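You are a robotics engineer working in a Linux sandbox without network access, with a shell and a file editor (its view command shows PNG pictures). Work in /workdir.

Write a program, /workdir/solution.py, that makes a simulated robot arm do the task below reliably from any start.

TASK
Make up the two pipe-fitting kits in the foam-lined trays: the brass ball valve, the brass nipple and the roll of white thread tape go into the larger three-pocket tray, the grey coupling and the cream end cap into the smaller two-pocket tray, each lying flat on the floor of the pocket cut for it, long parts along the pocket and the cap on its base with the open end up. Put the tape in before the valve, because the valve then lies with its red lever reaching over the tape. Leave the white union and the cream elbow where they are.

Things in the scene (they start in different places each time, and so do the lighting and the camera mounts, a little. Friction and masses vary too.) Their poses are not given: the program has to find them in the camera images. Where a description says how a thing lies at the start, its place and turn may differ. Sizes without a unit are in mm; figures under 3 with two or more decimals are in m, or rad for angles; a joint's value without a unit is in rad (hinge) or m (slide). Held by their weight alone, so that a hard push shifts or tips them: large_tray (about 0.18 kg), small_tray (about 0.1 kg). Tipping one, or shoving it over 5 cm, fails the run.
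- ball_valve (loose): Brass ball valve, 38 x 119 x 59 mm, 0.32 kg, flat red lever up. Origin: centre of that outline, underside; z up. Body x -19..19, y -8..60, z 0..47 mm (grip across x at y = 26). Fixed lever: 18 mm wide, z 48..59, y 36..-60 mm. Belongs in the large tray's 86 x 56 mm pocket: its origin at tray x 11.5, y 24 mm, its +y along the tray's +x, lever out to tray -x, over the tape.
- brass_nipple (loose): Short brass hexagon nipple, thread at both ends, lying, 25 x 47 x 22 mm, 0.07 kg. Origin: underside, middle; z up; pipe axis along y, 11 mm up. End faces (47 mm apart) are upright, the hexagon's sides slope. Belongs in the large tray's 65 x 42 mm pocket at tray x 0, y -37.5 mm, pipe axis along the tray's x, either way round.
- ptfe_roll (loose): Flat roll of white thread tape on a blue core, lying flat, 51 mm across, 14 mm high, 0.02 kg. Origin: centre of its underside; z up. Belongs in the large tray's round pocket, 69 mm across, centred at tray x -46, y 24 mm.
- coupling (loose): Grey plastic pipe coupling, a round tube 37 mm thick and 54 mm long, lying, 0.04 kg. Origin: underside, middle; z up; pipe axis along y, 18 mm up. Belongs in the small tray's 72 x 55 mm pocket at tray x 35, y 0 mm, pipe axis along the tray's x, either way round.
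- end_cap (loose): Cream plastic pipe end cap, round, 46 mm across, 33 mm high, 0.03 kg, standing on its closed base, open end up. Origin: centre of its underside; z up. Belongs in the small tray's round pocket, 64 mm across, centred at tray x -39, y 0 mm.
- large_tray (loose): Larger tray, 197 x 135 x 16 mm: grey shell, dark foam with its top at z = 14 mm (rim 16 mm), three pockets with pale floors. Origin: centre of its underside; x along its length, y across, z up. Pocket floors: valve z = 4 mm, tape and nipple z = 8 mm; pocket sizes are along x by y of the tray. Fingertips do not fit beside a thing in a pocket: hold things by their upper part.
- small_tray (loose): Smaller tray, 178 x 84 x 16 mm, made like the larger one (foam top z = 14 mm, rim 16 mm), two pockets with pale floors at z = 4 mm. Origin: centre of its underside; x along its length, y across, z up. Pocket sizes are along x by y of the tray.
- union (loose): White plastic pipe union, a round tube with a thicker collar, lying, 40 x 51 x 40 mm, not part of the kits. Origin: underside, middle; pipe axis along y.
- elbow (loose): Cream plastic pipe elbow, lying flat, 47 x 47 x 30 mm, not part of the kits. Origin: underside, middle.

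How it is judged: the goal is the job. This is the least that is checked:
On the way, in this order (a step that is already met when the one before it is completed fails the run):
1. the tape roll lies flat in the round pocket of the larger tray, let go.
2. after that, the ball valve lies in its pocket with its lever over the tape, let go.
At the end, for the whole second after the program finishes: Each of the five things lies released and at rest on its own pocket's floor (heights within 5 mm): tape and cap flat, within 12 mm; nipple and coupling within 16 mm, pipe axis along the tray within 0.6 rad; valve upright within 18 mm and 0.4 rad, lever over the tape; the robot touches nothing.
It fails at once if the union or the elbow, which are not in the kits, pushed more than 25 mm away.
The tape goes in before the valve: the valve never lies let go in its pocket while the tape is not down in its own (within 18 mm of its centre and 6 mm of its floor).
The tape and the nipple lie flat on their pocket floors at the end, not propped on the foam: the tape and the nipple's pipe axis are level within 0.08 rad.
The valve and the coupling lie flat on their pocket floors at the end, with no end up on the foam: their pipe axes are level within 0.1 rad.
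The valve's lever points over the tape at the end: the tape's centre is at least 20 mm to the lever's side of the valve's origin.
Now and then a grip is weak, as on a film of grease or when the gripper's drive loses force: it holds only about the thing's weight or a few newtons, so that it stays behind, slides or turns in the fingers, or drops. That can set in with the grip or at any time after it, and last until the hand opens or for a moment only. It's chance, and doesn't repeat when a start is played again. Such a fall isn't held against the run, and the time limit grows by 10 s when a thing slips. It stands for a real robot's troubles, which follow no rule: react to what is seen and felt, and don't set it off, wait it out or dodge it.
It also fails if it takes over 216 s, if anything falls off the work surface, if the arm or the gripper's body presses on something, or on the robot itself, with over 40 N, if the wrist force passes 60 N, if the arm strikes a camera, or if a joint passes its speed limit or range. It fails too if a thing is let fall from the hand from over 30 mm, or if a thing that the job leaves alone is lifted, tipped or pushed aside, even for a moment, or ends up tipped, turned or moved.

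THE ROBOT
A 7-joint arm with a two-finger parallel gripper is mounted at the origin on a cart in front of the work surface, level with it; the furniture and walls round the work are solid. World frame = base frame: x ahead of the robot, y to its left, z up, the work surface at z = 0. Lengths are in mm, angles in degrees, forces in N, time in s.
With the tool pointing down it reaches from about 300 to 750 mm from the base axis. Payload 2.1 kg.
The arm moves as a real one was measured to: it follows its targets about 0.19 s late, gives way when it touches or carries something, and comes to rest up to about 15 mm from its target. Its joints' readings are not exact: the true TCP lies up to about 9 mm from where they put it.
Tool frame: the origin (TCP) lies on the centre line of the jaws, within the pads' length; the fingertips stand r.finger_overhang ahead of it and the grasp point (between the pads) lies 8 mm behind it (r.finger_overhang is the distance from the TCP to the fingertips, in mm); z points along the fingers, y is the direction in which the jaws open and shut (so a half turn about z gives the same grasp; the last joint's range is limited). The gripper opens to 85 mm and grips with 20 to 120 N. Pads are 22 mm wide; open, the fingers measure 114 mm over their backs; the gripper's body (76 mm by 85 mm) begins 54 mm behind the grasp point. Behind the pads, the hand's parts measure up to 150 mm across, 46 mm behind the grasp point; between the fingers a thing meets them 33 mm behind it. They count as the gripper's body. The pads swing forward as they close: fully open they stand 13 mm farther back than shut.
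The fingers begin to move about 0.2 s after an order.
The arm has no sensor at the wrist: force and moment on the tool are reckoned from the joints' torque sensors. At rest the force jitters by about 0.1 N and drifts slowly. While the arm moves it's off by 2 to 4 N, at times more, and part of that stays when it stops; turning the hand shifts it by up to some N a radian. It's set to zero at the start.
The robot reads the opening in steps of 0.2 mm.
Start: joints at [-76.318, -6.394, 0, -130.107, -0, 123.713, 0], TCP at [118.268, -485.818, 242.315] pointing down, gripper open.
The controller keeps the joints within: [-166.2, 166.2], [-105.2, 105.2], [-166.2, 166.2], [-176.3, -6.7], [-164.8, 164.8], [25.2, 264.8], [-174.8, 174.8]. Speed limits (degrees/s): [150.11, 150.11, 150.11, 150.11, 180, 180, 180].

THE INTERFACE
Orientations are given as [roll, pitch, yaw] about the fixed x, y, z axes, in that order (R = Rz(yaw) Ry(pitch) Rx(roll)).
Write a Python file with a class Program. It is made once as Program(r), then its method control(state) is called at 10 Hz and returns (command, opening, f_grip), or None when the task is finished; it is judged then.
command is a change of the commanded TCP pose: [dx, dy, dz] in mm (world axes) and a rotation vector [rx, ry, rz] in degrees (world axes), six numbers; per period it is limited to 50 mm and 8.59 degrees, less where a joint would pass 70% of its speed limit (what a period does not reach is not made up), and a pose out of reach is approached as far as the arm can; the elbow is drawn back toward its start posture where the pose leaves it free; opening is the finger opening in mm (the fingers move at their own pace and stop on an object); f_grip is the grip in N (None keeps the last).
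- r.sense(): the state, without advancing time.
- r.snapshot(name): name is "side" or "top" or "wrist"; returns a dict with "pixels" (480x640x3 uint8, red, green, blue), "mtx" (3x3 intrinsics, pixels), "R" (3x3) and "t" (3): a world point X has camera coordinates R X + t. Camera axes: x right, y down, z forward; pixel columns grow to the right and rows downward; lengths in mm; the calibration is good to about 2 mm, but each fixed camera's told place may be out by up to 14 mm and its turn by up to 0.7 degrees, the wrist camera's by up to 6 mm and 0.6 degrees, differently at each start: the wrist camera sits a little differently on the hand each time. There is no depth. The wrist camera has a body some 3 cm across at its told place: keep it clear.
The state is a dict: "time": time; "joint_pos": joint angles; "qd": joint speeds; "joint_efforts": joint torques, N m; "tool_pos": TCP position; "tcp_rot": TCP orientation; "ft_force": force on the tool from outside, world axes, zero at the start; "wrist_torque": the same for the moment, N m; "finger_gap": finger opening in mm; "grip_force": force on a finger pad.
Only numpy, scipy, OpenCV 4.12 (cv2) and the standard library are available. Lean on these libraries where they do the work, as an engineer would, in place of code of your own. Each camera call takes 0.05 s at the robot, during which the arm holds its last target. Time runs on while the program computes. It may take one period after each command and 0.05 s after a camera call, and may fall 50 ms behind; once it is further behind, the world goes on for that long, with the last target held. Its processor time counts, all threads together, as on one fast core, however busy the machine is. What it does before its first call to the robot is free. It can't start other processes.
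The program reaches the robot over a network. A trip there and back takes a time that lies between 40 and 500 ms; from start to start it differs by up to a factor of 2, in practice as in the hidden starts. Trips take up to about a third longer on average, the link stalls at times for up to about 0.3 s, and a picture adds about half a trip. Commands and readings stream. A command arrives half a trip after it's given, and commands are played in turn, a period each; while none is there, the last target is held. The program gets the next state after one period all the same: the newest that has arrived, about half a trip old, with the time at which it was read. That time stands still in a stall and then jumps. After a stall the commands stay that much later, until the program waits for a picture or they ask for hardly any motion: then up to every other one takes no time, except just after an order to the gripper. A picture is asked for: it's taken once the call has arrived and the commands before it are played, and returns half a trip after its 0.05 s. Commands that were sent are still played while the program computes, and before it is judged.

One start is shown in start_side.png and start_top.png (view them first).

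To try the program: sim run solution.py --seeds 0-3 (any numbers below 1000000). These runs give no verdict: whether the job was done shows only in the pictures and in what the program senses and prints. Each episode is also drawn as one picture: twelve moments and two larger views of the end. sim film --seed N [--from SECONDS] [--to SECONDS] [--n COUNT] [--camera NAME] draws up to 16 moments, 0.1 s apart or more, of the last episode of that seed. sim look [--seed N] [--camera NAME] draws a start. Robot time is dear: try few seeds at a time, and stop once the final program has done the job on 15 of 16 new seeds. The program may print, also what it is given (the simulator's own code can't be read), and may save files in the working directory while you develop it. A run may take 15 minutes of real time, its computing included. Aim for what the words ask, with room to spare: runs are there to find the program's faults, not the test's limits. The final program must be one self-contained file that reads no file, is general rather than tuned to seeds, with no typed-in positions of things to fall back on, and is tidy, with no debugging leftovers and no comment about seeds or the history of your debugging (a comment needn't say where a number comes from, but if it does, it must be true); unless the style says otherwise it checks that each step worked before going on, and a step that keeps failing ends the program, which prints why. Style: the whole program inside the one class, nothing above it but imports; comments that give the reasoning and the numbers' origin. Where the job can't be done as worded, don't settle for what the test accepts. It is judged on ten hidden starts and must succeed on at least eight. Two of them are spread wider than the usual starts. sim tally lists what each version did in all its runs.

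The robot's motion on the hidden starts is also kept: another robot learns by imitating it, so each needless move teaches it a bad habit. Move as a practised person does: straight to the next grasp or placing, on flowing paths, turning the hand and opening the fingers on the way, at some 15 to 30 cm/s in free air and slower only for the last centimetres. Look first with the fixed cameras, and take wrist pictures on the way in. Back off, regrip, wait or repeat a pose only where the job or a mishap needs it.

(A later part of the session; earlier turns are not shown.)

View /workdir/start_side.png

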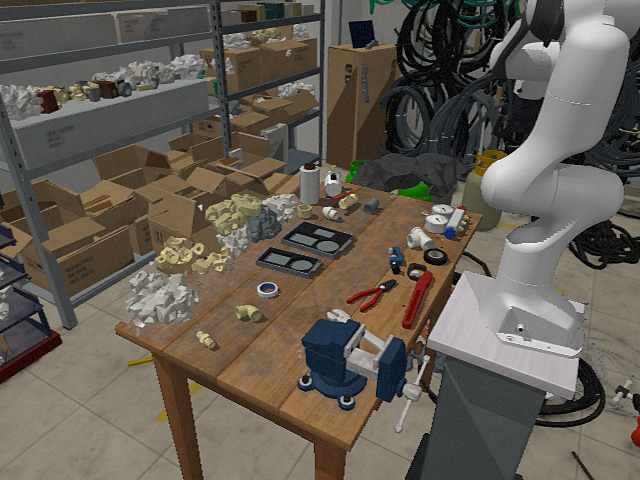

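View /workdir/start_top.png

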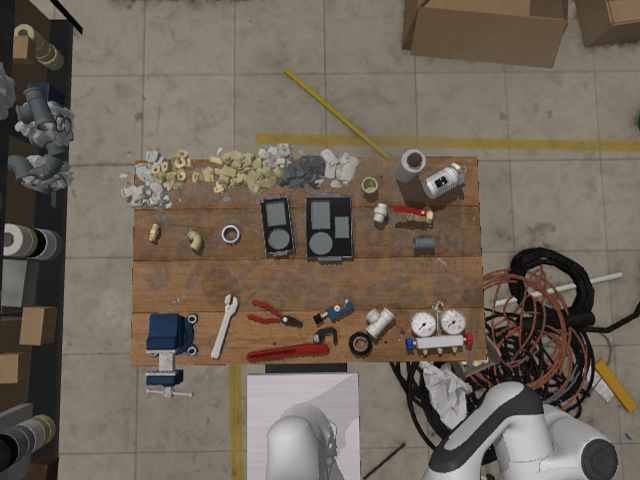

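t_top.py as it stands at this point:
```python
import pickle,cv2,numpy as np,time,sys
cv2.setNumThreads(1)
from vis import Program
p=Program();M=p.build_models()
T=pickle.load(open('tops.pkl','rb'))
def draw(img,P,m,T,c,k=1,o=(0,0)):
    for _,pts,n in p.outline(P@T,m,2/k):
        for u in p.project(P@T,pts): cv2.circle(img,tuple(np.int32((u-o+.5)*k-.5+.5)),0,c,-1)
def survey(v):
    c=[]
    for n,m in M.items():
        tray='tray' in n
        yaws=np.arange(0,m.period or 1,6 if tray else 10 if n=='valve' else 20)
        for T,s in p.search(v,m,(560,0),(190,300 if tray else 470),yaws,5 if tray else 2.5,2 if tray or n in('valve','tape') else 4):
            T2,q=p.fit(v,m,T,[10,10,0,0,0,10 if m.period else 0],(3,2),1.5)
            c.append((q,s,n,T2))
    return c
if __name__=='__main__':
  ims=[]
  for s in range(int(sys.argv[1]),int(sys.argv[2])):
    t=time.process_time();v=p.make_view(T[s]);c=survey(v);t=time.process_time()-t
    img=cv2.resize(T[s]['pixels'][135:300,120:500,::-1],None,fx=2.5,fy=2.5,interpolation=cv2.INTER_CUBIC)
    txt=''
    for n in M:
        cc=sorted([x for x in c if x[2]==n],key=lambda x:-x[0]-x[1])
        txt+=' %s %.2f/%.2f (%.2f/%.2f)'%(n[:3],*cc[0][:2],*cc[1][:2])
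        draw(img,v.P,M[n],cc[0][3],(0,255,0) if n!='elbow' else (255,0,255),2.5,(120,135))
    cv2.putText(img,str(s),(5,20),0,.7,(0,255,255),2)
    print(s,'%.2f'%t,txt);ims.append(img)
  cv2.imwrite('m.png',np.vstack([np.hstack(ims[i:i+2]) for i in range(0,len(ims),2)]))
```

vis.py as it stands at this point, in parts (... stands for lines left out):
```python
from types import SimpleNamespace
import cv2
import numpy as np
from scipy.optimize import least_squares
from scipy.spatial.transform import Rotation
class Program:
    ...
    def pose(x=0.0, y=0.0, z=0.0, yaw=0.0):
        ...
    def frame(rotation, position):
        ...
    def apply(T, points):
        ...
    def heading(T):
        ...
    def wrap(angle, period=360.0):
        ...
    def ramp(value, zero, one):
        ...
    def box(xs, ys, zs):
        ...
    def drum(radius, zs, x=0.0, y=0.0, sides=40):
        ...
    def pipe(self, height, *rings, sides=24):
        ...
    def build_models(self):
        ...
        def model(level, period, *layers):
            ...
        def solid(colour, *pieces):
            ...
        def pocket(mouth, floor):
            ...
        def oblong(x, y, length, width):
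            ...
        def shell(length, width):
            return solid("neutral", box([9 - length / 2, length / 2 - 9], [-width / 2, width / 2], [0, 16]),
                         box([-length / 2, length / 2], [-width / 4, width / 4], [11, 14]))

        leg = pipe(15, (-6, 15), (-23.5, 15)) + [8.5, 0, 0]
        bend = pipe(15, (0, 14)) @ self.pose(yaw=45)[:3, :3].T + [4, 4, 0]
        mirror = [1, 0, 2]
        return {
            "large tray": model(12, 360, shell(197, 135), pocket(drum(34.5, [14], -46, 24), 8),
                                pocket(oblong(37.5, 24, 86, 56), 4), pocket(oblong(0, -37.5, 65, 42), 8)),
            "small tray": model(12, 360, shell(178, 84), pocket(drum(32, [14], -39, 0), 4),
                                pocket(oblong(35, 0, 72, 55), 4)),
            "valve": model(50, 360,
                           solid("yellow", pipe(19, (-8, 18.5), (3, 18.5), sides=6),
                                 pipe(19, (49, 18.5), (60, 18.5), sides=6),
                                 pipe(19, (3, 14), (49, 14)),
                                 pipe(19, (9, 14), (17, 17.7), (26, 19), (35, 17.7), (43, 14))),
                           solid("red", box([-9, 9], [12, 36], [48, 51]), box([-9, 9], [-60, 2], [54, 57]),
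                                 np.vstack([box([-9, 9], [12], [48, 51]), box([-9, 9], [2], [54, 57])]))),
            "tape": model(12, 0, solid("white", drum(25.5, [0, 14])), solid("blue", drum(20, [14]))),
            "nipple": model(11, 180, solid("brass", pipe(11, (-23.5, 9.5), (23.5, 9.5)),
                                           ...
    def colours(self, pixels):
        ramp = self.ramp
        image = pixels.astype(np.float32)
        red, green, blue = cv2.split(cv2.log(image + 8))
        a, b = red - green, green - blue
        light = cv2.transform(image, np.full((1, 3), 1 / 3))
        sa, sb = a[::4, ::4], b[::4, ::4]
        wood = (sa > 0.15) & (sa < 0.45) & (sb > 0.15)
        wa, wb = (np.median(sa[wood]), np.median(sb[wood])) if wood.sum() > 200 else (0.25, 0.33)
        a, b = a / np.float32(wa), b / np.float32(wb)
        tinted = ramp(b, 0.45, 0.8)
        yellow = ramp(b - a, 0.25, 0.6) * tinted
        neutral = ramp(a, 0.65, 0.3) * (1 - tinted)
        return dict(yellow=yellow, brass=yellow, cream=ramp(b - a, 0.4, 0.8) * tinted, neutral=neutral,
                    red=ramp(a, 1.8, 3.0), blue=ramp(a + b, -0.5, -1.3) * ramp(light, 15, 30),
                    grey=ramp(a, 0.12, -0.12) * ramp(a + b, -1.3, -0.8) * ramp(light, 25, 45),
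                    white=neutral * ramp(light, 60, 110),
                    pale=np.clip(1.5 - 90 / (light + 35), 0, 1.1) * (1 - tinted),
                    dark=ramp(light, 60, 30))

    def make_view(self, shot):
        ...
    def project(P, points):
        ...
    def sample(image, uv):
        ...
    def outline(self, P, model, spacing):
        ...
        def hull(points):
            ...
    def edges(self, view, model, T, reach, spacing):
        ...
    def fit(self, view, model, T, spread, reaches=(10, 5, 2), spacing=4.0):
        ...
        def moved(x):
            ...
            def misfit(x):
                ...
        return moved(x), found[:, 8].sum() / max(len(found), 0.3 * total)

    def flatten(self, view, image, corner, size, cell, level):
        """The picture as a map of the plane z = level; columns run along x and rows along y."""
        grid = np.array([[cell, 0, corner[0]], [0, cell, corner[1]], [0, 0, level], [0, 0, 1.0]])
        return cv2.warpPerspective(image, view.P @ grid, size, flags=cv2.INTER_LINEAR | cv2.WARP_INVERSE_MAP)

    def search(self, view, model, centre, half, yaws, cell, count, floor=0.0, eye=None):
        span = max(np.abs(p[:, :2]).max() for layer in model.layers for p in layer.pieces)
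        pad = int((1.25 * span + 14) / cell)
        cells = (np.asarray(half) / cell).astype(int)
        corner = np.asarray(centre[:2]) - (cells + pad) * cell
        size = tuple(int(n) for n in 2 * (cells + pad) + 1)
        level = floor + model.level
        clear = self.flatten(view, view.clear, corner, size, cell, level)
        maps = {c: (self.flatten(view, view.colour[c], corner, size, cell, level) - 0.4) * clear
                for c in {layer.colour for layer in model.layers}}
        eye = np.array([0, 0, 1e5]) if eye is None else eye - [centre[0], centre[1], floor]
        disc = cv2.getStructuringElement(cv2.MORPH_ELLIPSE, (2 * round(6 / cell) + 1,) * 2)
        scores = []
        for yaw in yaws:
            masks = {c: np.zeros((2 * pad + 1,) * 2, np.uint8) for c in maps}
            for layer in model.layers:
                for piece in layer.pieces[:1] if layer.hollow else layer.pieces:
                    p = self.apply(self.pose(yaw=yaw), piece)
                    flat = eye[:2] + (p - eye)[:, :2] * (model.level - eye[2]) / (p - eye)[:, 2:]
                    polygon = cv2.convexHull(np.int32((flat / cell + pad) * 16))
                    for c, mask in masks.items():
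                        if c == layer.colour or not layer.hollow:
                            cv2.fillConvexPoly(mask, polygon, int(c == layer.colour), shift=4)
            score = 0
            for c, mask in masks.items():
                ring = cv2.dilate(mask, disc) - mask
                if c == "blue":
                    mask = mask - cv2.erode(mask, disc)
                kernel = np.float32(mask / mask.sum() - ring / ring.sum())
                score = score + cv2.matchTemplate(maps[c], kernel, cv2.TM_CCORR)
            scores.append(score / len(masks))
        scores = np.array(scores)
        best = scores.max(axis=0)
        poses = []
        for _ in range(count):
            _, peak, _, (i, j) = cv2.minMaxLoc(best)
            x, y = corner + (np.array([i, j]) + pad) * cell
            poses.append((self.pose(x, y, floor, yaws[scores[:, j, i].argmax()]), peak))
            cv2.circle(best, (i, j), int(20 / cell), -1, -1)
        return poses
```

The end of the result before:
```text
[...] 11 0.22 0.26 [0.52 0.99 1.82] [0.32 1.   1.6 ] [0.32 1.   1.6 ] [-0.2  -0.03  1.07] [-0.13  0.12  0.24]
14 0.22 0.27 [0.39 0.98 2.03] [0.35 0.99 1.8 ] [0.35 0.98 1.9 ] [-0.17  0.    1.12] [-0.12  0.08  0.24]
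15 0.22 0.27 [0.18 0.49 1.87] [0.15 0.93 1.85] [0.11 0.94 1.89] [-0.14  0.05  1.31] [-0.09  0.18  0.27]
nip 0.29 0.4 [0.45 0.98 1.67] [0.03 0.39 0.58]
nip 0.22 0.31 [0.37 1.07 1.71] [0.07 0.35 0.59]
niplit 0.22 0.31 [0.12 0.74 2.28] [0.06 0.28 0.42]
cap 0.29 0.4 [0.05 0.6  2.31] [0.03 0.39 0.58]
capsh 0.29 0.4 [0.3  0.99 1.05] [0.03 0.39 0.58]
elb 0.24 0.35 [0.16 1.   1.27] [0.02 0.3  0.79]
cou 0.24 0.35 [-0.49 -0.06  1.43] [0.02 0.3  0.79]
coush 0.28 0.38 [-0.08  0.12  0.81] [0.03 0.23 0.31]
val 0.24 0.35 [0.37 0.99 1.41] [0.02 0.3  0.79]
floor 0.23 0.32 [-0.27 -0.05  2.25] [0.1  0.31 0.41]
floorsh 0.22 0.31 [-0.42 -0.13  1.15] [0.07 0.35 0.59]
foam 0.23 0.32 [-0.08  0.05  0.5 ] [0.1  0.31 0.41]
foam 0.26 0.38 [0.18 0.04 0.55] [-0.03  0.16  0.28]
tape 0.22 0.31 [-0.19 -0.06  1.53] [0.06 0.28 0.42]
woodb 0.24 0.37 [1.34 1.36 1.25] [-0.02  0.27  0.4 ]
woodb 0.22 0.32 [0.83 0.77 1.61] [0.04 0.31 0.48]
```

```bash
cd /workdir; python3 - <<'E'
s=open('vis.py').read()
s=s.replace('''        tinted = ramp(b, 0.45, 0.8)
        yellow = ramp(b - a, 0.25, 0.6) * tinted
''','''        tinted = ramp(b, 0.2, 0.45)
        hue = a / np.maximum(b, 0.3)
        yellow = ramp(hue, 0.78, 0.55) * tinted
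''').replace("brass=yellow, cream=ramp(b - a, 0.4, 0.8) * tinted","cream=ramp(hue, 0.6, 0.38) * tinted").replace('solid("brass"','solid("yellow"')
s=s.replace("        return poses\n",'''        return poses

    def survey(self, view, names, known):
        """Candidates"""
        out = {}
        known = dict(known)
        for name in names:
            model = self.models[name]
            tray = "tray" in name
            yaws = np.arange(0, model.period or 1, 6 if tray else 10 if name == "valve" else 20)
            found = []
            for T, peak in self.search(view, model, (560, 0), (190, 300 if tray else 480), yaws, 5 if tray else 2.5,
                                       3 if tray or name in ("valve", "tape") else 9):
                if any(self.covers(other, at, T[:3, 3]) for other, at in known.items()):
                    continue
                T, edge = self.fit(view, model, T, [10, 10, 0, 0, 0, 10 * bool(model.period)], (3, 2), 1.5)
                found.append((edge + peak - max(0, np.hypot(T[0, 3], T[1, 3]) - 715) / 150, T))
            out[name] = sorted(found, key=lambda f: -f[0])
            if name not in ("cap", "elbow", "nipple"):
                known[name] = out[name][0][1]
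        return out

    def covers(self, name, T, point):
        corners = np.vstack([p for layer in self.models[name].layers for p in layer.pieces])
        local = self.apply(np.linalg.inv(T), point)
        return bool(np.all((local > corners.min(axis=0) - 5) & (local < corners.max(axis=0) + 5)))
''')
open('vis.py','w').write(s)
E
cat > t_top.py <<'E'
import pickle,cv2,numpy as np,time,sys,itertools
cv2.setNumThreads(1)
from vis import Program
p=Program();M=p.models=p.build_models()
T=pickle.load(open('tops.pkl','rb'))
ims=[];N=['valve','tape','coupling','cap','elbow','nipple']
for s in range(60):
    t=time.process_time();v=p.make_view(T[s]);c=p.survey(v,['large tray','small tray']+N,{});t=time.process_time()-t
    tr=[x for x in itertools.product(c['cap'],c['elbow'],c['nipple']) if all(np.linalg.norm((a[1]-b[1])[:2,3])>30 for a,b in itertools.combinations(x,2))]
    tr.sort(key=lambda x:-sum(a[0] for a in x))
    b={n:c[n][0] for n in c};b.update(zip(N[3:],tr[0]))
    tot=lambda x:sum(a[0] for a in x)
    mg=[tot(tr[0])-next((tot(x) for x in tr if np.linalg.norm((x[i][1]-tr[0][i][1])[:2,3])>20),0) for i in (0,2)]
    print(s,'%.2f'%t,' '.join('%s %.2f'%(n[:3],b[n][0]) for n in b),'margin cap %.2f nip %.2f cou %.2f'%(*mg,c['coupling'][0][0]-(c['coupling']+[[0]])[1][0]),'rmax %d'%max(np.hypot(*b[n][1][:2,3]) for n in N))
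    row=[]
    for n in N:
        u=p.project(v.P@b[n][1],np.array([[0,0,15.]]))[0];h=24 if n=='valve' else 16
        row.append(cv2.resize(cv2.getRectSubPix(T[s]['pixels'][...,::-1].copy(),(2*h,2*h),tuple(u)),(76,76),interpolation=cv2.INTER_CUBIC))
    r=np.hstack(row);cv2.putText(r,str(s),(2,12),0,.45,(0,255,255),1);ims.append(np.pad(r,((2,2),(6,6),(0,0))))
cv2.imwrite('m.png',np.vstack([np.hstack(ims[i:i+4]) for i in range(0,len(ims),4)]))
E
OMP_NUM_THREADS=1 python3 t_top.py
```

View /workdir/m.png

```text
0 0.71 lar 1.53 sma 1.65 val 1.25 tap 1.13 cou 1.68 cap 1.64 elb 1.68 nip 1.58 margin cap 0.92 nip 1.04 cou 0.91 rmax 699
1 0.63 lar 1.62 sma 1.55 val 1.43 tap 1.04 cou 1.65 cap 1.61 elb 1.58 nip 1.59 margin cap 0.95 nip 1.11 cou 0.97 rmax 689
2 0.48 lar 1.68 sma 1.66 val 1.42 tap 1.17 cou 1.55 cap 1.60 elb 1.60 nip 1.53 margin cap 0.91 nip 0.96 cou 1.55 rmax 672
3 0.56 lar 1.65 sma 1.64 val 0.96 tap 1.10 cou 1.67 cap 1.61 elb 1.55 nip 1.60 margin cap 0.95 nip 1.13 cou 0.92 rmax 724
4 0.57 lar 1.71 sma 1.68 val 1.35 tap 0.80 cou 1.60 cap 1.66 elb 1.31 nip 1.70 margin cap 1.04 nip 1.07 cou 1.60 rmax 739
5 0.52 lar 1.73 sma 1.70 val 1.27 tap 1.14 cou 1.57 cap 1.54 elb 1.53 nip 1.44 margin cap 0.86 nip 0.95 cou 0.72 rmax 713
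6 0.51 lar 1.37 sma 1.35 val 1.29 tap 1.13 cou 1.48 cap 1.63 elb 1.43 nip 1.28 margin cap 0.93 nip 0.65 cou 1.48 rmax 730
7 0.46 lar 1.72 sma 1.71 val 1.25 tap 0.97 cou 1.66 cap 1.53 elb 1.65 nip 1.67 margin cap 0.86 nip 1.16 cou 1.66 rmax 730
8 0.51 lar 1.66 sma 1.63 val 1.20 tap 1.02 cou 1.56 cap 1.70 elb 1.57 nip 1.46 margin cap 1.01 nip 0.79 cou 0.81 rmax 708
9 0.46 lar 1.68 sma 1.67 val 1.29 tap 1.13 cou 1.56 cap 1.77 elb 1.68 nip 1.61 margin cap 1.15 nip 1.11 cou 0.78 rmax 689
10 0.51 lar 1.34 sma 1.32 val 1.23 tap 1.09 cou 1.07 cap 1.49 elb 1.59 nip 1.51 margin cap 0.89 nip 0.92 cou 0.41 rmax 712
11 0.47 lar 1.56 sma 1.62 val 1.35 tap 1.21 cou 1.27 cap 1.61 elb 1.49 nip 1.50 margin cap 0.93 nip 0.89 cou 1.27 rmax 719
12 0.52 lar 1.74 sma 1.78 val 1.26 tap 1.07 cou 1.53 cap 1.46 elb 1.54 nip 1.56 margin cap 0.83 nip 1.01 cou 0.67 rmax 725
13 0.49 lar 1.49 sma 1.34 val 1.18 tap 1.10 cou 1.52 cap 1.59 elb 1.65 nip 1.60 margin cap 0.90 nip 1.14 cou 0.22 rmax 720
14 0.46 lar 1.64 sma 1.69 val 1.31 tap 1.14 cou 1.62 cap 1.53 elb 1.58 nip 1.52 margin cap 0.91 nip 0.95 cou 1.62 rmax 702
15 0.80 lar 1.36 sma 1.38 val 1.27 tap 0.97 cou 1.35 cap 1.46 elb 1.57 nip 1.51 margin cap 0.78 nip 1.04 cou 1.35 rmax 683
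16 0.83 lar 1.72 sma 1.64 val 1.42 tap 1.19 cou 1.67 cap 1.54 elb 1.67 nip 1.59 margin cap 0.87 nip 1.12 cou 0.88 rmax 691
17 0.78 lar 1.38 sma 1.39 val 1.37 tap 1.00 cou 0.82 cap 1.23 elb 1.33 nip 1.38 margin cap 0.61 nip 0.79 cou 0.82 rmax 715
18 0.61 lar 1.66 sma 1.57 val 1.39 tap 1.09 cou 1.66 cap 1.70 elb 1.60 nip 1.54 margin cap 1.04 nip 1.17 cou 1.66 rmax 672
19 0.57 lar 1.55 sma 1.36 val 1.30 tap 1.04 cou 1.65 cap 1.60 elb 1.44 nip 1.52 margin cap 0.95 nip 0.88 cou 1.65 rmax 703
20 0.57 lar 1.33 sma 1.52 val 1.37 tap 1.04 cou 0.92 cap 1.12 elb 1.67 nip 1.63 margin cap 0.43 nip 1.11 cou 0.19 rmax 696
21 0.50 lar 1.28 sma 1.40 val 1.28 tap 1.13 cou 1.46 cap 1.43 elb 1.58 nip 1.53 margin cap 0.81 nip 1.01 cou 0.62 rmax 714
22 0.45 lar 1.67 sma 1.65 val 1.32 tap 1.08 cou 1.58 cap 1.61 elb 0.80 nip 1.48 margin cap 0.60 nip 0.74 cou 1.58 rmax 734
23 0.45 lar 1.57 sma 1.54 val 1.23 tap 1.15 cou 1.47 cap 1.73 elb 1.65 nip 1.42 margin cap 1.15 nip 0.85 cou 0.71 rmax 711
24 0.49 lar 1.48 sma 1.50 val 1.35 tap 1.06 cou 1.58 cap 1.67 elb 1.36 nip 0.58 margin cap 0.63 nip 0.10 cou 0.83 rmax 739
25 0.46 lar 1.32 sma 1.32 val 1.32 tap 1.06 cou 1.43 cap 0.92 elb 1.58 nip 1.56 margin cap 0.30 nip 0.93 cou 0.75 rmax 721
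26 0.59 lar 1.50 sma 1.41 val 1.27 tap 1.08 cou 1.54 cap 1.62 elb 1.64 nip 1.50 margin cap 0.97 nip 0.99 cou 0.68 rmax 722
27 0.59 lar 1.68 sma 1.64 val 1.27 tap 1.13 cou 1.59 cap 1.64 elb 1.66 nip 1.56 margin cap 0.99 nip 1.03 cou 0.70 rmax 718
28 0.49 lar 1.51 sma 1.63 val 1.25 tap 1.23 cou 1.57 cap 1.61 elb 1.61 nip 1.66 margin cap 0.94 nip 1.17 cou 0.80 rmax 668
29 0.52 lar 1.59 sma 1.58 val 1.26 tap 1.02 cou 1.56 cap 1.48 elb 1.58 nip 1.50 margin cap 0.85 nip 1.09 cou 0.64 rmax 731
30 0.53 lar 1.42 sma 1.52 val 1.40 tap 1.14 cou 1.68 cap 1.44 elb 1.61 nip 1.53 margin cap 0.76 nip 0.93 cou 1.68 rmax 725
31 0.46 lar 1.72 sma 1.71 val 1.49 tap 1.07 cou 1.60 cap 1.51 elb 0.84 nip 1.51 margin cap 0.57 nip 0.96 cou 1.60 rmax 712
32 0.51 lar 1.72 sma 1.63 val 1.21 tap 1.14 cou 1.78 cap 1.57 elb 1.68 nip 1.50 margin cap 0.86 nip 0.88 cou 1.04 rmax 714
33 0.61 lar 1.68 sma 1.68 val 1.30 tap 1.20 cou 1.68 cap 1.33 elb 1.62 nip 1.57 margin cap 0.73 nip 0.77 cou 0.89 rmax 724
Traceback (most recent call last):
  File "/workdir/t_top.py", line 8, in <module>
    t=time.process_time();v=p.make_view(T[s]);c=p.survey(v,['large tray','small tray']+N,{});t=time.process_time()-t
                                                ~~~~~~~~^^^^^^^^^^^^^^^^^^^^^^^^^^^^^^^^^^^^
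  File "/workdir/vis.py", line 281, in survey
    known[name] = out[name][0][1]
                  ~~~~~~~~~^^^
IndexError: list index out of range
```

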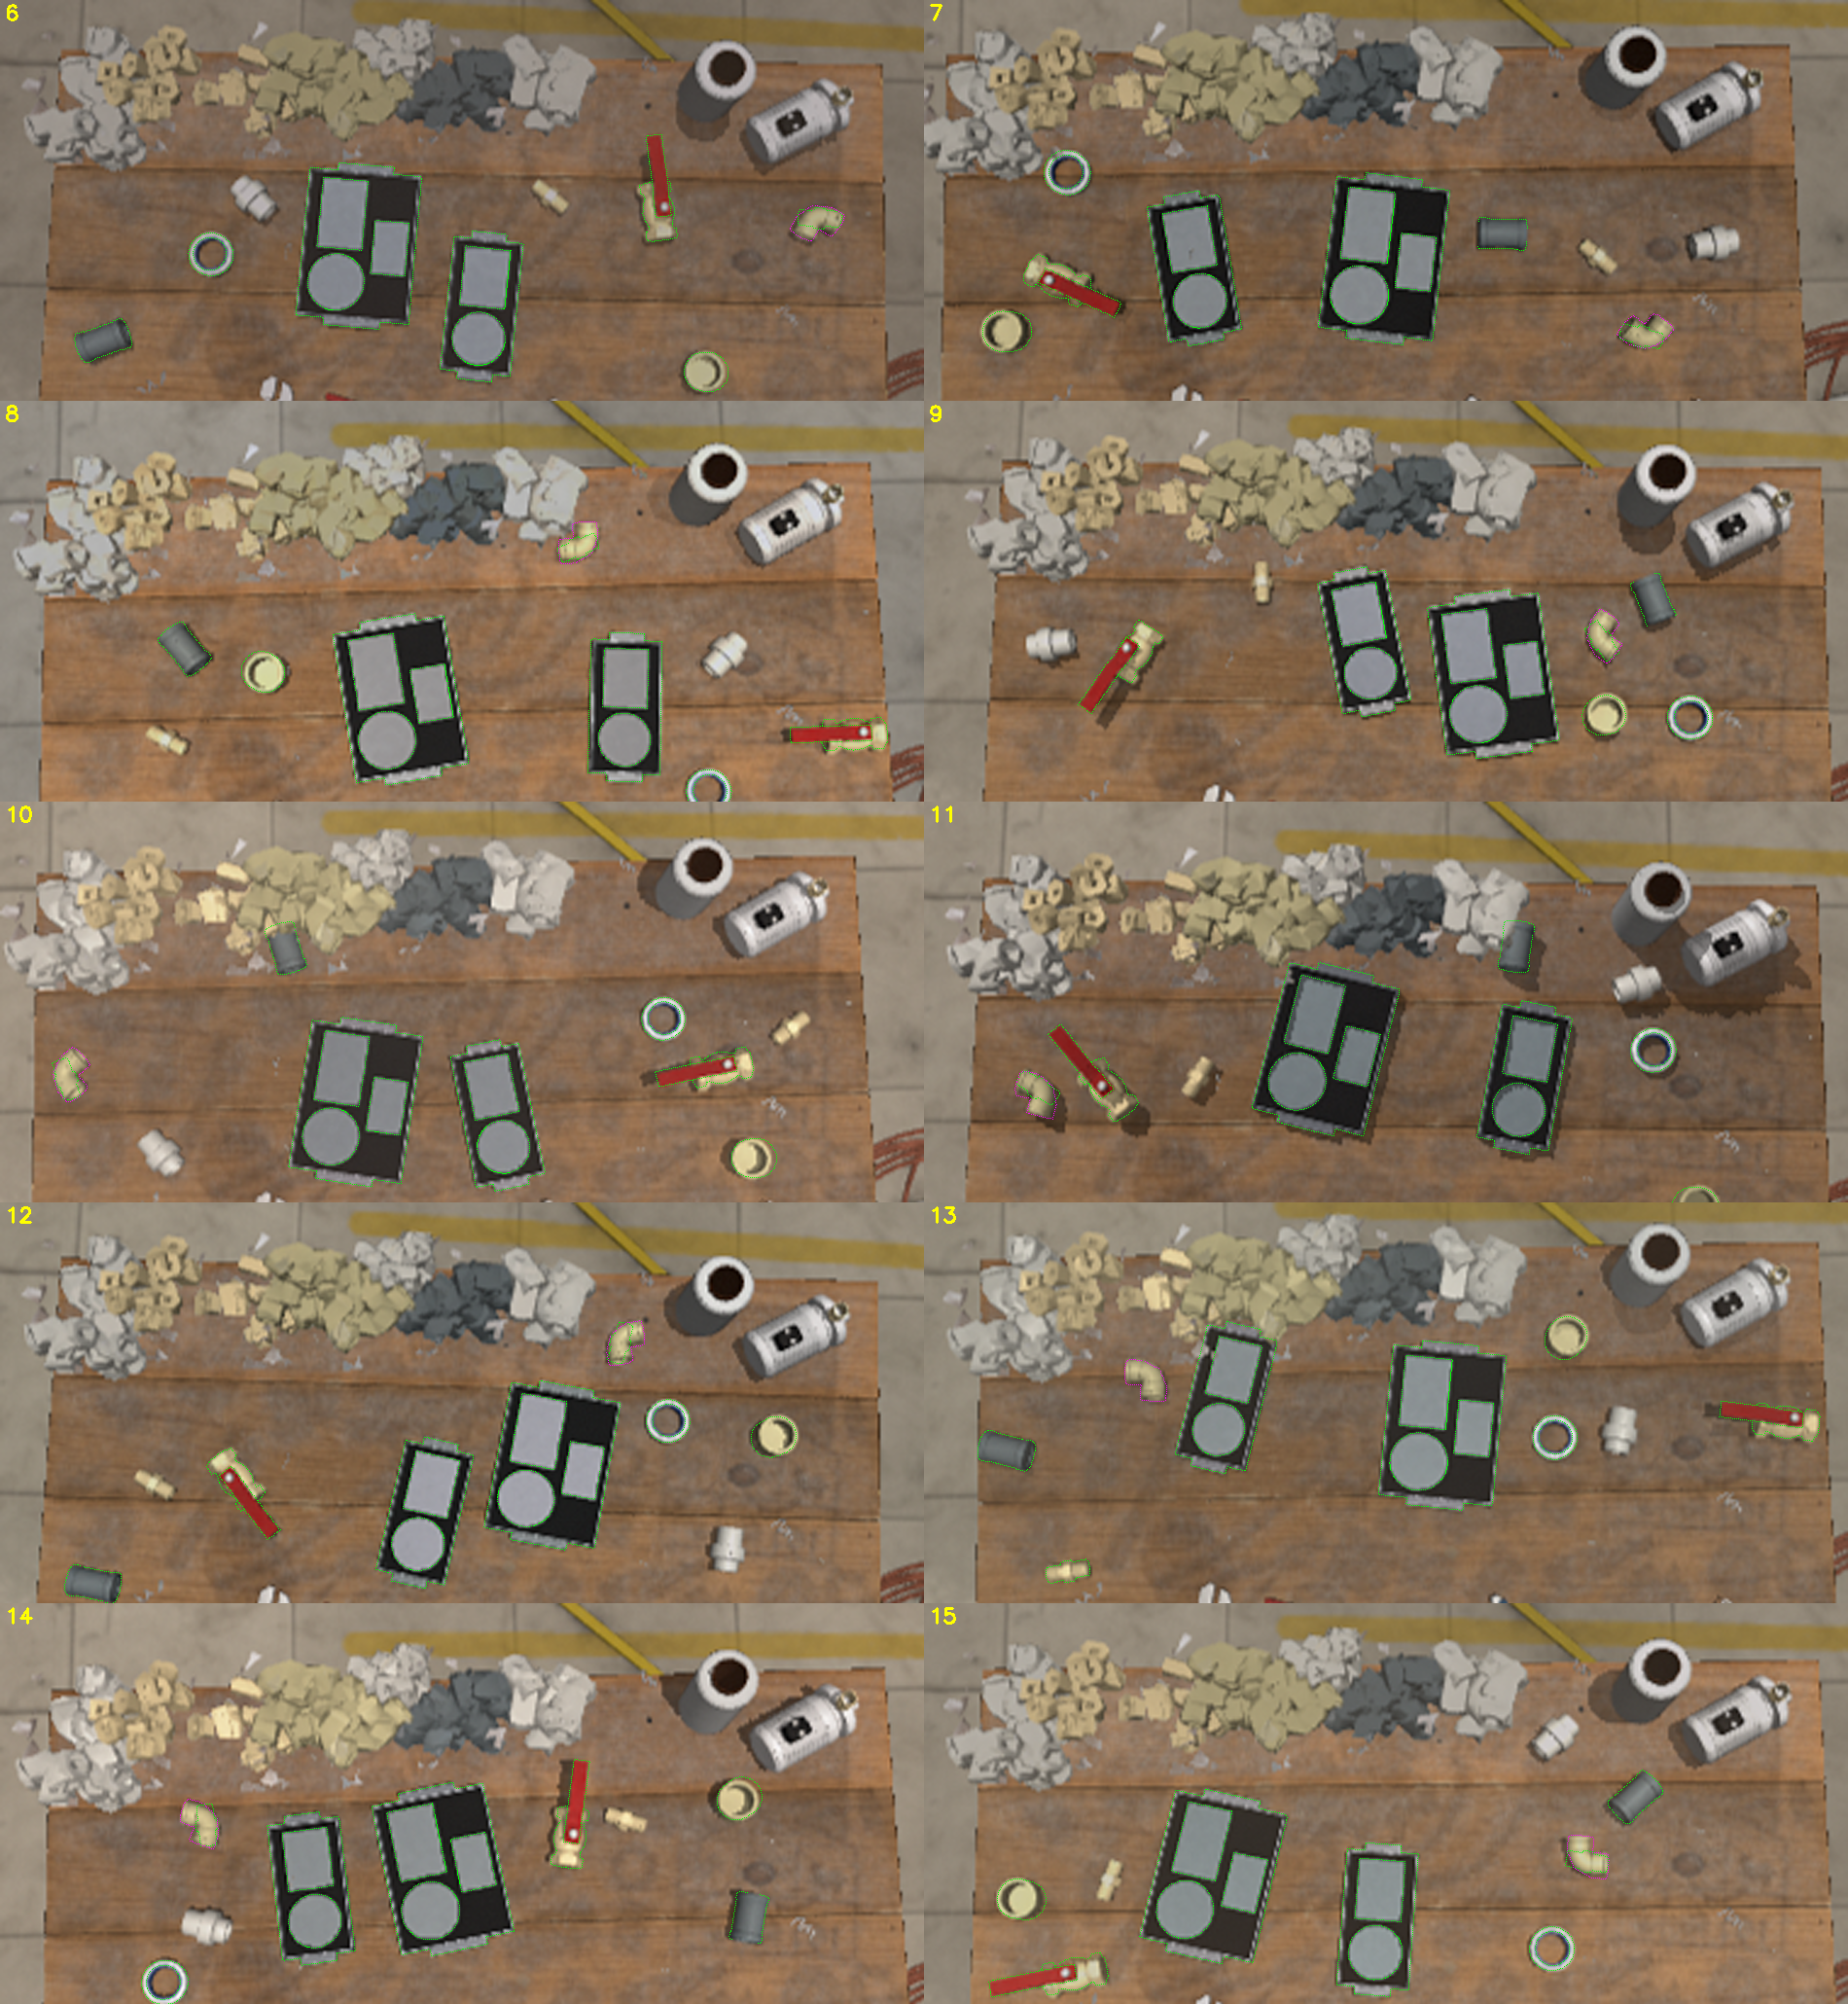

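```bash
cd /workdir; python3 - <<'E'
s=open('vis.py').read()
s=s.replace("floor=0.0, eye=None):","floor=0.0, eye=None, taken=()):")
s=s.replace('''        poses = []
''','''        for footprint in taken:
            cv2.fillConvexPoly(best, cv2.convexHull(np.int32((footprint - corner) / cell - pad)), -1)
        poses = []
''')
i=s.index("    def survey");s=s[:i]+'''    def footprint(self, name, T):
        corners = np.vstack([p for layer in self.models[name].layers for p in layer.pieces])
        return cv2.convexHull(np.float32(self.apply(T, corners)[:, :2]))[:, 0]

    def survey(self, view, known):
        known, spare = dict(known), {}
        for group in (["large tray"], ["small tray"], ["valve", "tape"], ["coupling", "union", "cap", "elbow", "nipple"]):
            taken = [self.footprint(name, T) for name, T in known.items()]
            found = []
            for name in group:
                model, tray = self.models[name], "tray" in name
                yaws = np.arange(0, model.period or 1, 6 if tray else 10 if name == "valve" else 20)
                for T, peak in self.search(view, model, (560, 0), (190, 330 if tray else 480), yaws,
                                           5 if tray else 2.5, 2 if tray else 6, taken=taken):
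                    T, edge = self.fit(view, model, T, [10, 10, 0, 0, 0, 10 * bool(model.period)], (3, 2), 1.5)
                    found.append((edge + peak - max(0, np.hypot(T[0, 3], T[1, 3]) - 730) / 150, name, T))
            for score, name, T in sorted(found, key=lambda f: -f[0]):
                if all(cv2.pointPolygonTest(self.footprint(*k), tuple(T[:2, 3]), True) < -3 for k in known.items()):
                    spare.setdefault(name, []).append((score, T))
                    known.setdefault(name, T)
        return known, spare
'''
s=s.replace('''            "elbow":''','''            "union": model(20, 180, solid("white", pipe(20, (-25.5, 16), (25.5, 16)), pipe(20, (-8, 20), (8, 20)))),
            "elbow":''').replace("grey=ramp(a, 0.12, -0.12)","grey=ramp(a, 0.25, -0.05)")
open('vis.py','w').write(s)
s=open('t_top.py').read()
i=s.index("c=p.survey");j=s.index("    row=[]")
s=s[:i]+'''b,c=p.survey(v,{});t=time.process_time()-t
    b={n:c[n][0] for n in c}
    print(s,'%.2f'%t,' '.join('%s %.2f/%.2f'%(n[:3],c[n][0][0],(c[n]+[[0]])[1][0]) for n in N+['union']))
'''+s[j:]
open('t_top.py','w').write(s)
E
OMP_NUM_THREADS=1 python3 t_top.py
```

View /workdir/m.png

```text
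0 0.55 val 1.25/0.28 tap 1.13/0.20 cou 1.74/0.76 cap 1.64/0.73 elb 1.68/0.88 nip 1.58/0.64 uni 1.40/0.74
1 0.51 val 1.43/0.55 tap 1.04/0.21 cou 1.67/0.74 cap 1.61/0.68 elb 1.58/0.80 nip 1.59/0.58 uni 1.02/1.01
2 0.54 val 1.42/0.55 tap 1.17/0.33 cou 1.56/0.78 cap 1.60/0.71 elb 1.60/0.85 nip 1.53/0.67 uni 1.44/0.85
3 0.51 val 1.02/0.32 tap 1.10/0.38 cou 1.70/0.70 cap 1.61/0.73 elb 1.55/0.90 nip 1.60/0.57 uni 1.61/1.05
4 0.70 val 1.35/0.15 tap 0.80/0.34 cou 1.62/0.73 cap 1.66/0.72 elb 1.41/0.88 nip 1.70/0.52 uni 1.47/1.05
5 0.86 val 1.27/0.38 tap 1.14/0.05 cou 1.64/0.77 cap 1.54/0.72 elb 1.53/0.85 nip 1.44/0.59 uni 1.33/1.03
6 0.48 val 1.29/0.32 tap 1.13/0.02 cou 1.55/0.69 cap 1.63/0.68 elb 1.53/0.82 nip 1.28/0.56 uni 1.48/1.03
7 0.49 val 1.25/0.43 tap 1.07/0.37 cou 1.71/0.80 cap 1.53/0.74 elb 1.65/0.89 nip 1.67/0.56 uni 1.34/1.03
8 0.49 val 1.20/0.29 tap 1.02/-0.22 cou 1.63/0.69 cap 1.70/0.71 elb 1.57/0.85 nip 1.46/0.66 uni 1.12/0.95
9 0.50 val 1.29/0.35 tap 1.13/0.34 cou 1.59/0.81 cap 1.77/0.68 elb 1.68/0.84 nip 1.61/0.60 uni 1.34/1.03
10 0.50 val 1.23/0.34 tap 1.09/0.37 cou 1.28/0.74 cap 1.49/0.66 elb 1.59/0.81 nip 1.51/0.51 uni 1.50/0.73
11 0.54 val 1.35/0.48 tap 1.21/0.37 cou 1.21/0.76 cap 1.61/0.71 elb 1.49/0.90 nip 1.50/0.54 uni 1.51/1.03
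12 0.52 val 1.26/0.34 tap 1.07/0.38 cou 1.56/0.76 cap 1.46/0.71 elb 1.61/0.83 nip 1.56/0.66 uni 1.53/1.06
13 0.57 val 1.22/0.36 tap 1.10/0.37 cou 1.57/0.78 cap 1.59/0.71 elb 1.65/0.86 nip 1.60/0.55 uni 1.53/1.04
14 0.68 val 1.31/0.50 tap 1.14/0.37 cou 1.68/0.77 cap 1.53/0.71 elb 1.58/0.91 nip 1.52/0.47 uni 1.56/1.05
15 0.53 val 1.27/0.35 tap 0.97/-0.27 cou 1.52/0.73 cap 1.46/0.71 elb 1.57/0.88 nip 1.51/0.58 uni 1.37/1.04
16 0.68 val 1.42/0.34 tap 1.19/0.36 cou 1.70/0.79 cap 1.54/0.72 elb 1.67/0.82 nip 1.59/0.57 uni 1.49/1.04
17 0.70 val 1.37/0.35 tap 1.00/0.15 cou 1.33/0.64 cap 1.23/0.64 elb 1.34/0.83 nip 1.38/0.37 uni 0.83/0.61
18 0.75 val 1.39/0.34 tap 1.09/0.34 cou 1.67/0.79 cap 1.70/0.72 elb 1.60/0.86 nip 1.54/0.38 uni 1.44/0.63
19 0.70 val 1.30/0.35 tap 1.04/0.36 cou 1.67/0.76 cap 1.60/0.73 elb 1.44/0.88 nip 1.52/0.54 uni 1.54/1.02
20 0.68 val 1.37/0.33 tap 1.04/0.34 cou 1.15/0.75 cap 1.12/0.75 elb 1.67/0.88 nip 1.63/0.61 uni 1.53/0.62
21 0.69 val 1.28/0.33 tap 1.13/0.38 cou 1.58/0.70 cap 1.43/0.72 elb 1.58/0.86 nip 1.53/0.57 uni 1.53/1.05
22 0.71 val 1.32/0.48 tap 1.08/0.36 cou 1.64/0.72 cap 1.61/0.68 elb 0.90/0.70 nip 1.48/0.84 uni 1.50/1.03
23 0.72 val 1.23/0.45 tap 1.15/0.11 cou 1.52/0.78 cap 1.73/0.66 elb 1.65/0.85 nip 1.42/0.53 uni 1.26/0.93
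24 0.73 val 1.35/0.33 tap 1.06/0.36 cou 1.63/0.61 cap 1.67/0.71 elb 1.41/0.95 nip 0.58/0.46 uni 1.50/1.06
25 0.71 val 1.32/0.34 tap 1.06/0.35 cou 1.64/0.69 cap 0.92/0.70 elb 1.58/0.96 nip 1.61/0.93 uni 1.44/0.98
26 0.72 val 1.27/0.35 tap 1.13/0.38 cou 1.56/0.78 cap 1.62/0.74 elb 1.64/0.90 nip 1.50/0.61 uni 1.51/1.02
27 0.69 val 1.30/0.33 tap 1.13/0.03 cou 1.60/0.71 cap 1.64/0.74 elb 1.66/0.78 nip 1.56/0.63 uni 1.49/1.05
28 0.71 val 1.25/0.43 tap 1.23/0.36 cou 1.66/0.77 cap 1.61/0.69 elb 1.61/0.93 nip 1.66/0.56 uni 1.54/1.06
29 0.70 val 1.26/0.40 tap 1.02/0.32 cou 1.66/0.75 cap 1.48/0.67 elb 1.68/0.89 nip 1.50/0.50 uni 1.37/1.01
30 0.70 val 1.40/0.40 tap 1.14/0.17 cou 1.67/0.78 cap 1.44/0.74 elb 1.61/0.83 nip 1.60/0.61 uni 1.07/1.05
31 0.73 val 1.49/0.34 tap 1.07/0.34 cou 1.62/0.78 cap 1.51/0.60 elb 0.84/0.80 nip 1.51/0.64 uni 1.41/1.00
32 0.74 val 1.21/0.35 tap 1.14/0.18 cou 1.80/0.73 cap 1.57/0.75 elb 1.68/0.86 nip 1.50/0.60 uni 1.55/1.05
33 0.69 val 1.30/0.35 tap 1.20/-0.01 cou 1.67/0.72 cap 1.33/0.67 elb 1.62/0.85 nip 1.63/0.47 uni 1.04/1.02
34 0.69 val 1.31/0.35 tap 1.02/0.04 cou 1.26/0.64 cap 1.63/0.72 elb 1.47/0.87 nip 1.43/0.52 uni 1.03/1.01
35 0.73 val 1.38/0.32 tap 1.01/0.32 cou 1.55/0.67 cap 0.70/0.65 elb 1.45/0.85 nip 1.63/0.93 uni 1.30/0.61
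36 0.69 val 1.38/0.46 tap 1.11/0.31 cou 1.46/0.76 cap 1.60/0.67 elb 0.85/0.70 nip 1.43/0.78 uni 1.18/0.99
37 0.74 val 1.38/0.27 tap 1.01/0.35 cou 1.70/0.78 cap 1.44/0.73 elb 0.81/0.80 nip 1.67/0.96 uni 1.43/1.00
38 0.70 val 1.33/0.32 tap 1.09/0.21 cou 1.63/0.78 cap 1.67/0.72 elb 1.50/0.92 nip 1.58/0.46 uni 1.37/1.04
39 0.71 val 1.19/0.35 tap 1.16/0.36 cou 1.70/0.74 cap 1.58/0.71 elb 1.55/0.89 nip 1.57/0.61 uni 1.47/1.06
40 0.71 val 1.42/0.35 tap 1.17/0.35 cou 1.56/0.81 cap 1.65/0.70 elb 1.56/0.89 nip 1.62/0.46 uni 1.56/1.04
41 0.65 val 1.25/0.24 tap 1.14/0.36 cou 1.59/0.41 cap 1.56/0.68 elb 1.29/0.85 nip 1.49/0.39 uni 1.59/1.03
42 0.56 val 1.31/0.33 tap 1.14/0.36 cou 1.62/0.75 cap 1.48/0.71 elb 1.61/0.93 nip 1.67/0.53 uni 1.56/1.04
43 0.57 val 1.31/0.40 tap 1.12/0.21 cou 1.65/0.68 cap 1.40/0.68 elb 1.50/0.89 nip 1.47/0.58 uni 1.10/0.98
44 0.53 val 1.26/0.38 tap 1.19/0.34 cou 1.63/0.70 cap 1.60/0.69 elb 1.61/0.88 nip 1.55/0.56 uni 1.49/1.01
45 0.55 val 1.41/0.50 tap 1.15/0.33 cou 1.69/0.74 cap 1.64/0.67 elb 1.69/0.90 nip 1.49/0.49 uni 1.40/1.06
46 0.57 val 1.35/0.50 tap 1.10/0.30 cou 1.69/0.81 cap 1.53/0.71 elb 1.60/0.90 nip 1.31/0.55 uni 1.30/1.03
47 0.78 val 1.41/0.33 tap 1.16/0.38 cou 1.63/0.80 cap 1.47/0.67 elb 1.62/0.92 nip 1.57/0.58 uni 1.48/1.03
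48 0.59 val 1.18/0.38 tap 1.05/0.20 cou 1.66/0.71 cap 1.38/0.65 elb 1.45/0.74 nip 1.43/0.43 uni 1.02/0.98
49 0.53 val 1.21/0.35 tap 1.16/0.39 cou 1.70/0.72 cap 1.68/0.68 elb 1.63/0.85 nip 1.62/0.63 uni 1.50/1.05
50 0.55 val 1.22/0.33 tap 1.18/0.39 cou 1.75/0.65 cap 0.66/0.58 elb 1.57/0.93 nip 1.21/0.55 uni 1.48/0.72
51 0.63 val 1.26/0.33 tap 1.04/0.31 cou 1.58/0.74 cap 1.60/0.72 elb 1.65/0.87 nip 1.62/0.46 uni 1.29/1.04
52 0.55 val 1.26/0.35 tap 1.10/0.21 cou 1.19/0.72 cap 1.53/0.69 elb 1.67/0.89 nip 1.62/0.46 uni 1.44/1.05
53 0.54 val 1.40/0.33 tap 1.10/0.38 cou 1.67/0.75 cap 1.55/0.69 elb 1.57/0.87 nip 1.56/0.55 uni 1.56/1.03
54 0.51 val 0.36/0.36 tap 1.03/0.34 cou 0.65/0.57 cap 0.70/0.67 elb 1.54/0.85 nip 1.55/0.56 uni 1.46/1.01
55 0.57 val 1.46/0.35 tap 1.11/0.35 cou 1.61/0.73 cap 1.43/0.73 elb 1.66/0.88 nip 1.68/0.50 uni 1.43/1.03
56 0.53 val 1.31/0.35 tap 1.06/0.37 cou 1.62/0.75 cap 1.62/0.75 elb 1.67/0.87 nip 1.69/0.63 uni 1.52/1.05
57 0.52 val 1.43/0.48 tap 1.06/0.37 cou 1.68/0.80 cap 1.63/0.72 elb 1.63/0.84 nip 1.57/0.62 uni 1.49/1.04
58 0.62 val 1.42/0.35 tap 1.04/0.37 cou 1.59/0.74 cap 1.62/0.70 elb 1.64/0.86 nip 1.45/0.58 uni 1.48/0.99
59 0.54 val 1.43/0.35 tap 1.10/0.37 cou 1.74/0.74 cap 1.59/0.74 elb 1.62/0.81 nip 1.55/0.59 uni 1.50/1.05
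```

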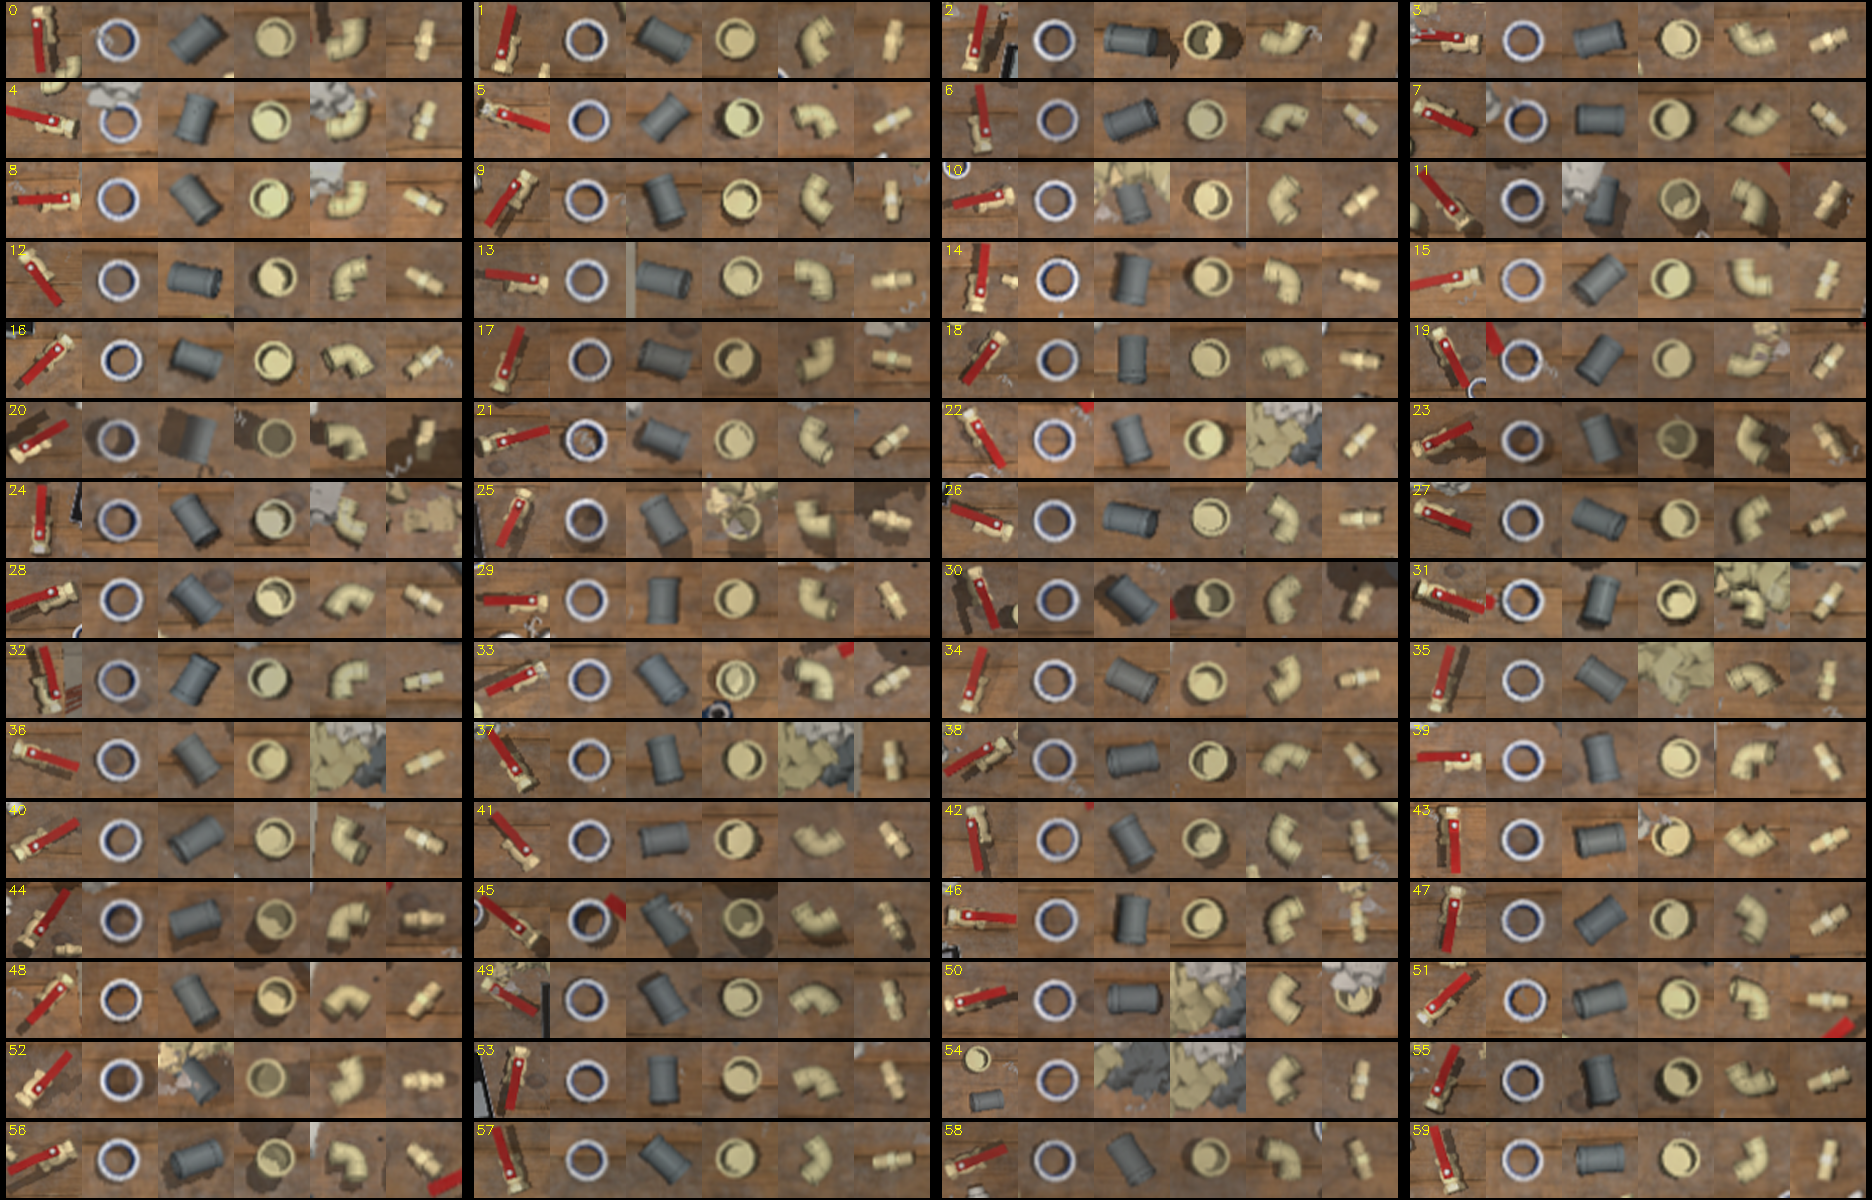

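```bash
cd /workdir; python3 -c "
import cv2,numpy as np
ims=[cv2.resize(cv2.imread(f'L/top{i}.png')[130:330,110:510],None,fx=2.4,fy=2.4,interpolation=cv2.INTER_CUBIC) for i in (24,35,50,54)]
cv2.imwrite('m.png',np.vstack([np.hstack(ims[i:i+2]) for i in (0,2)]))"
```

View /workdir/m.png

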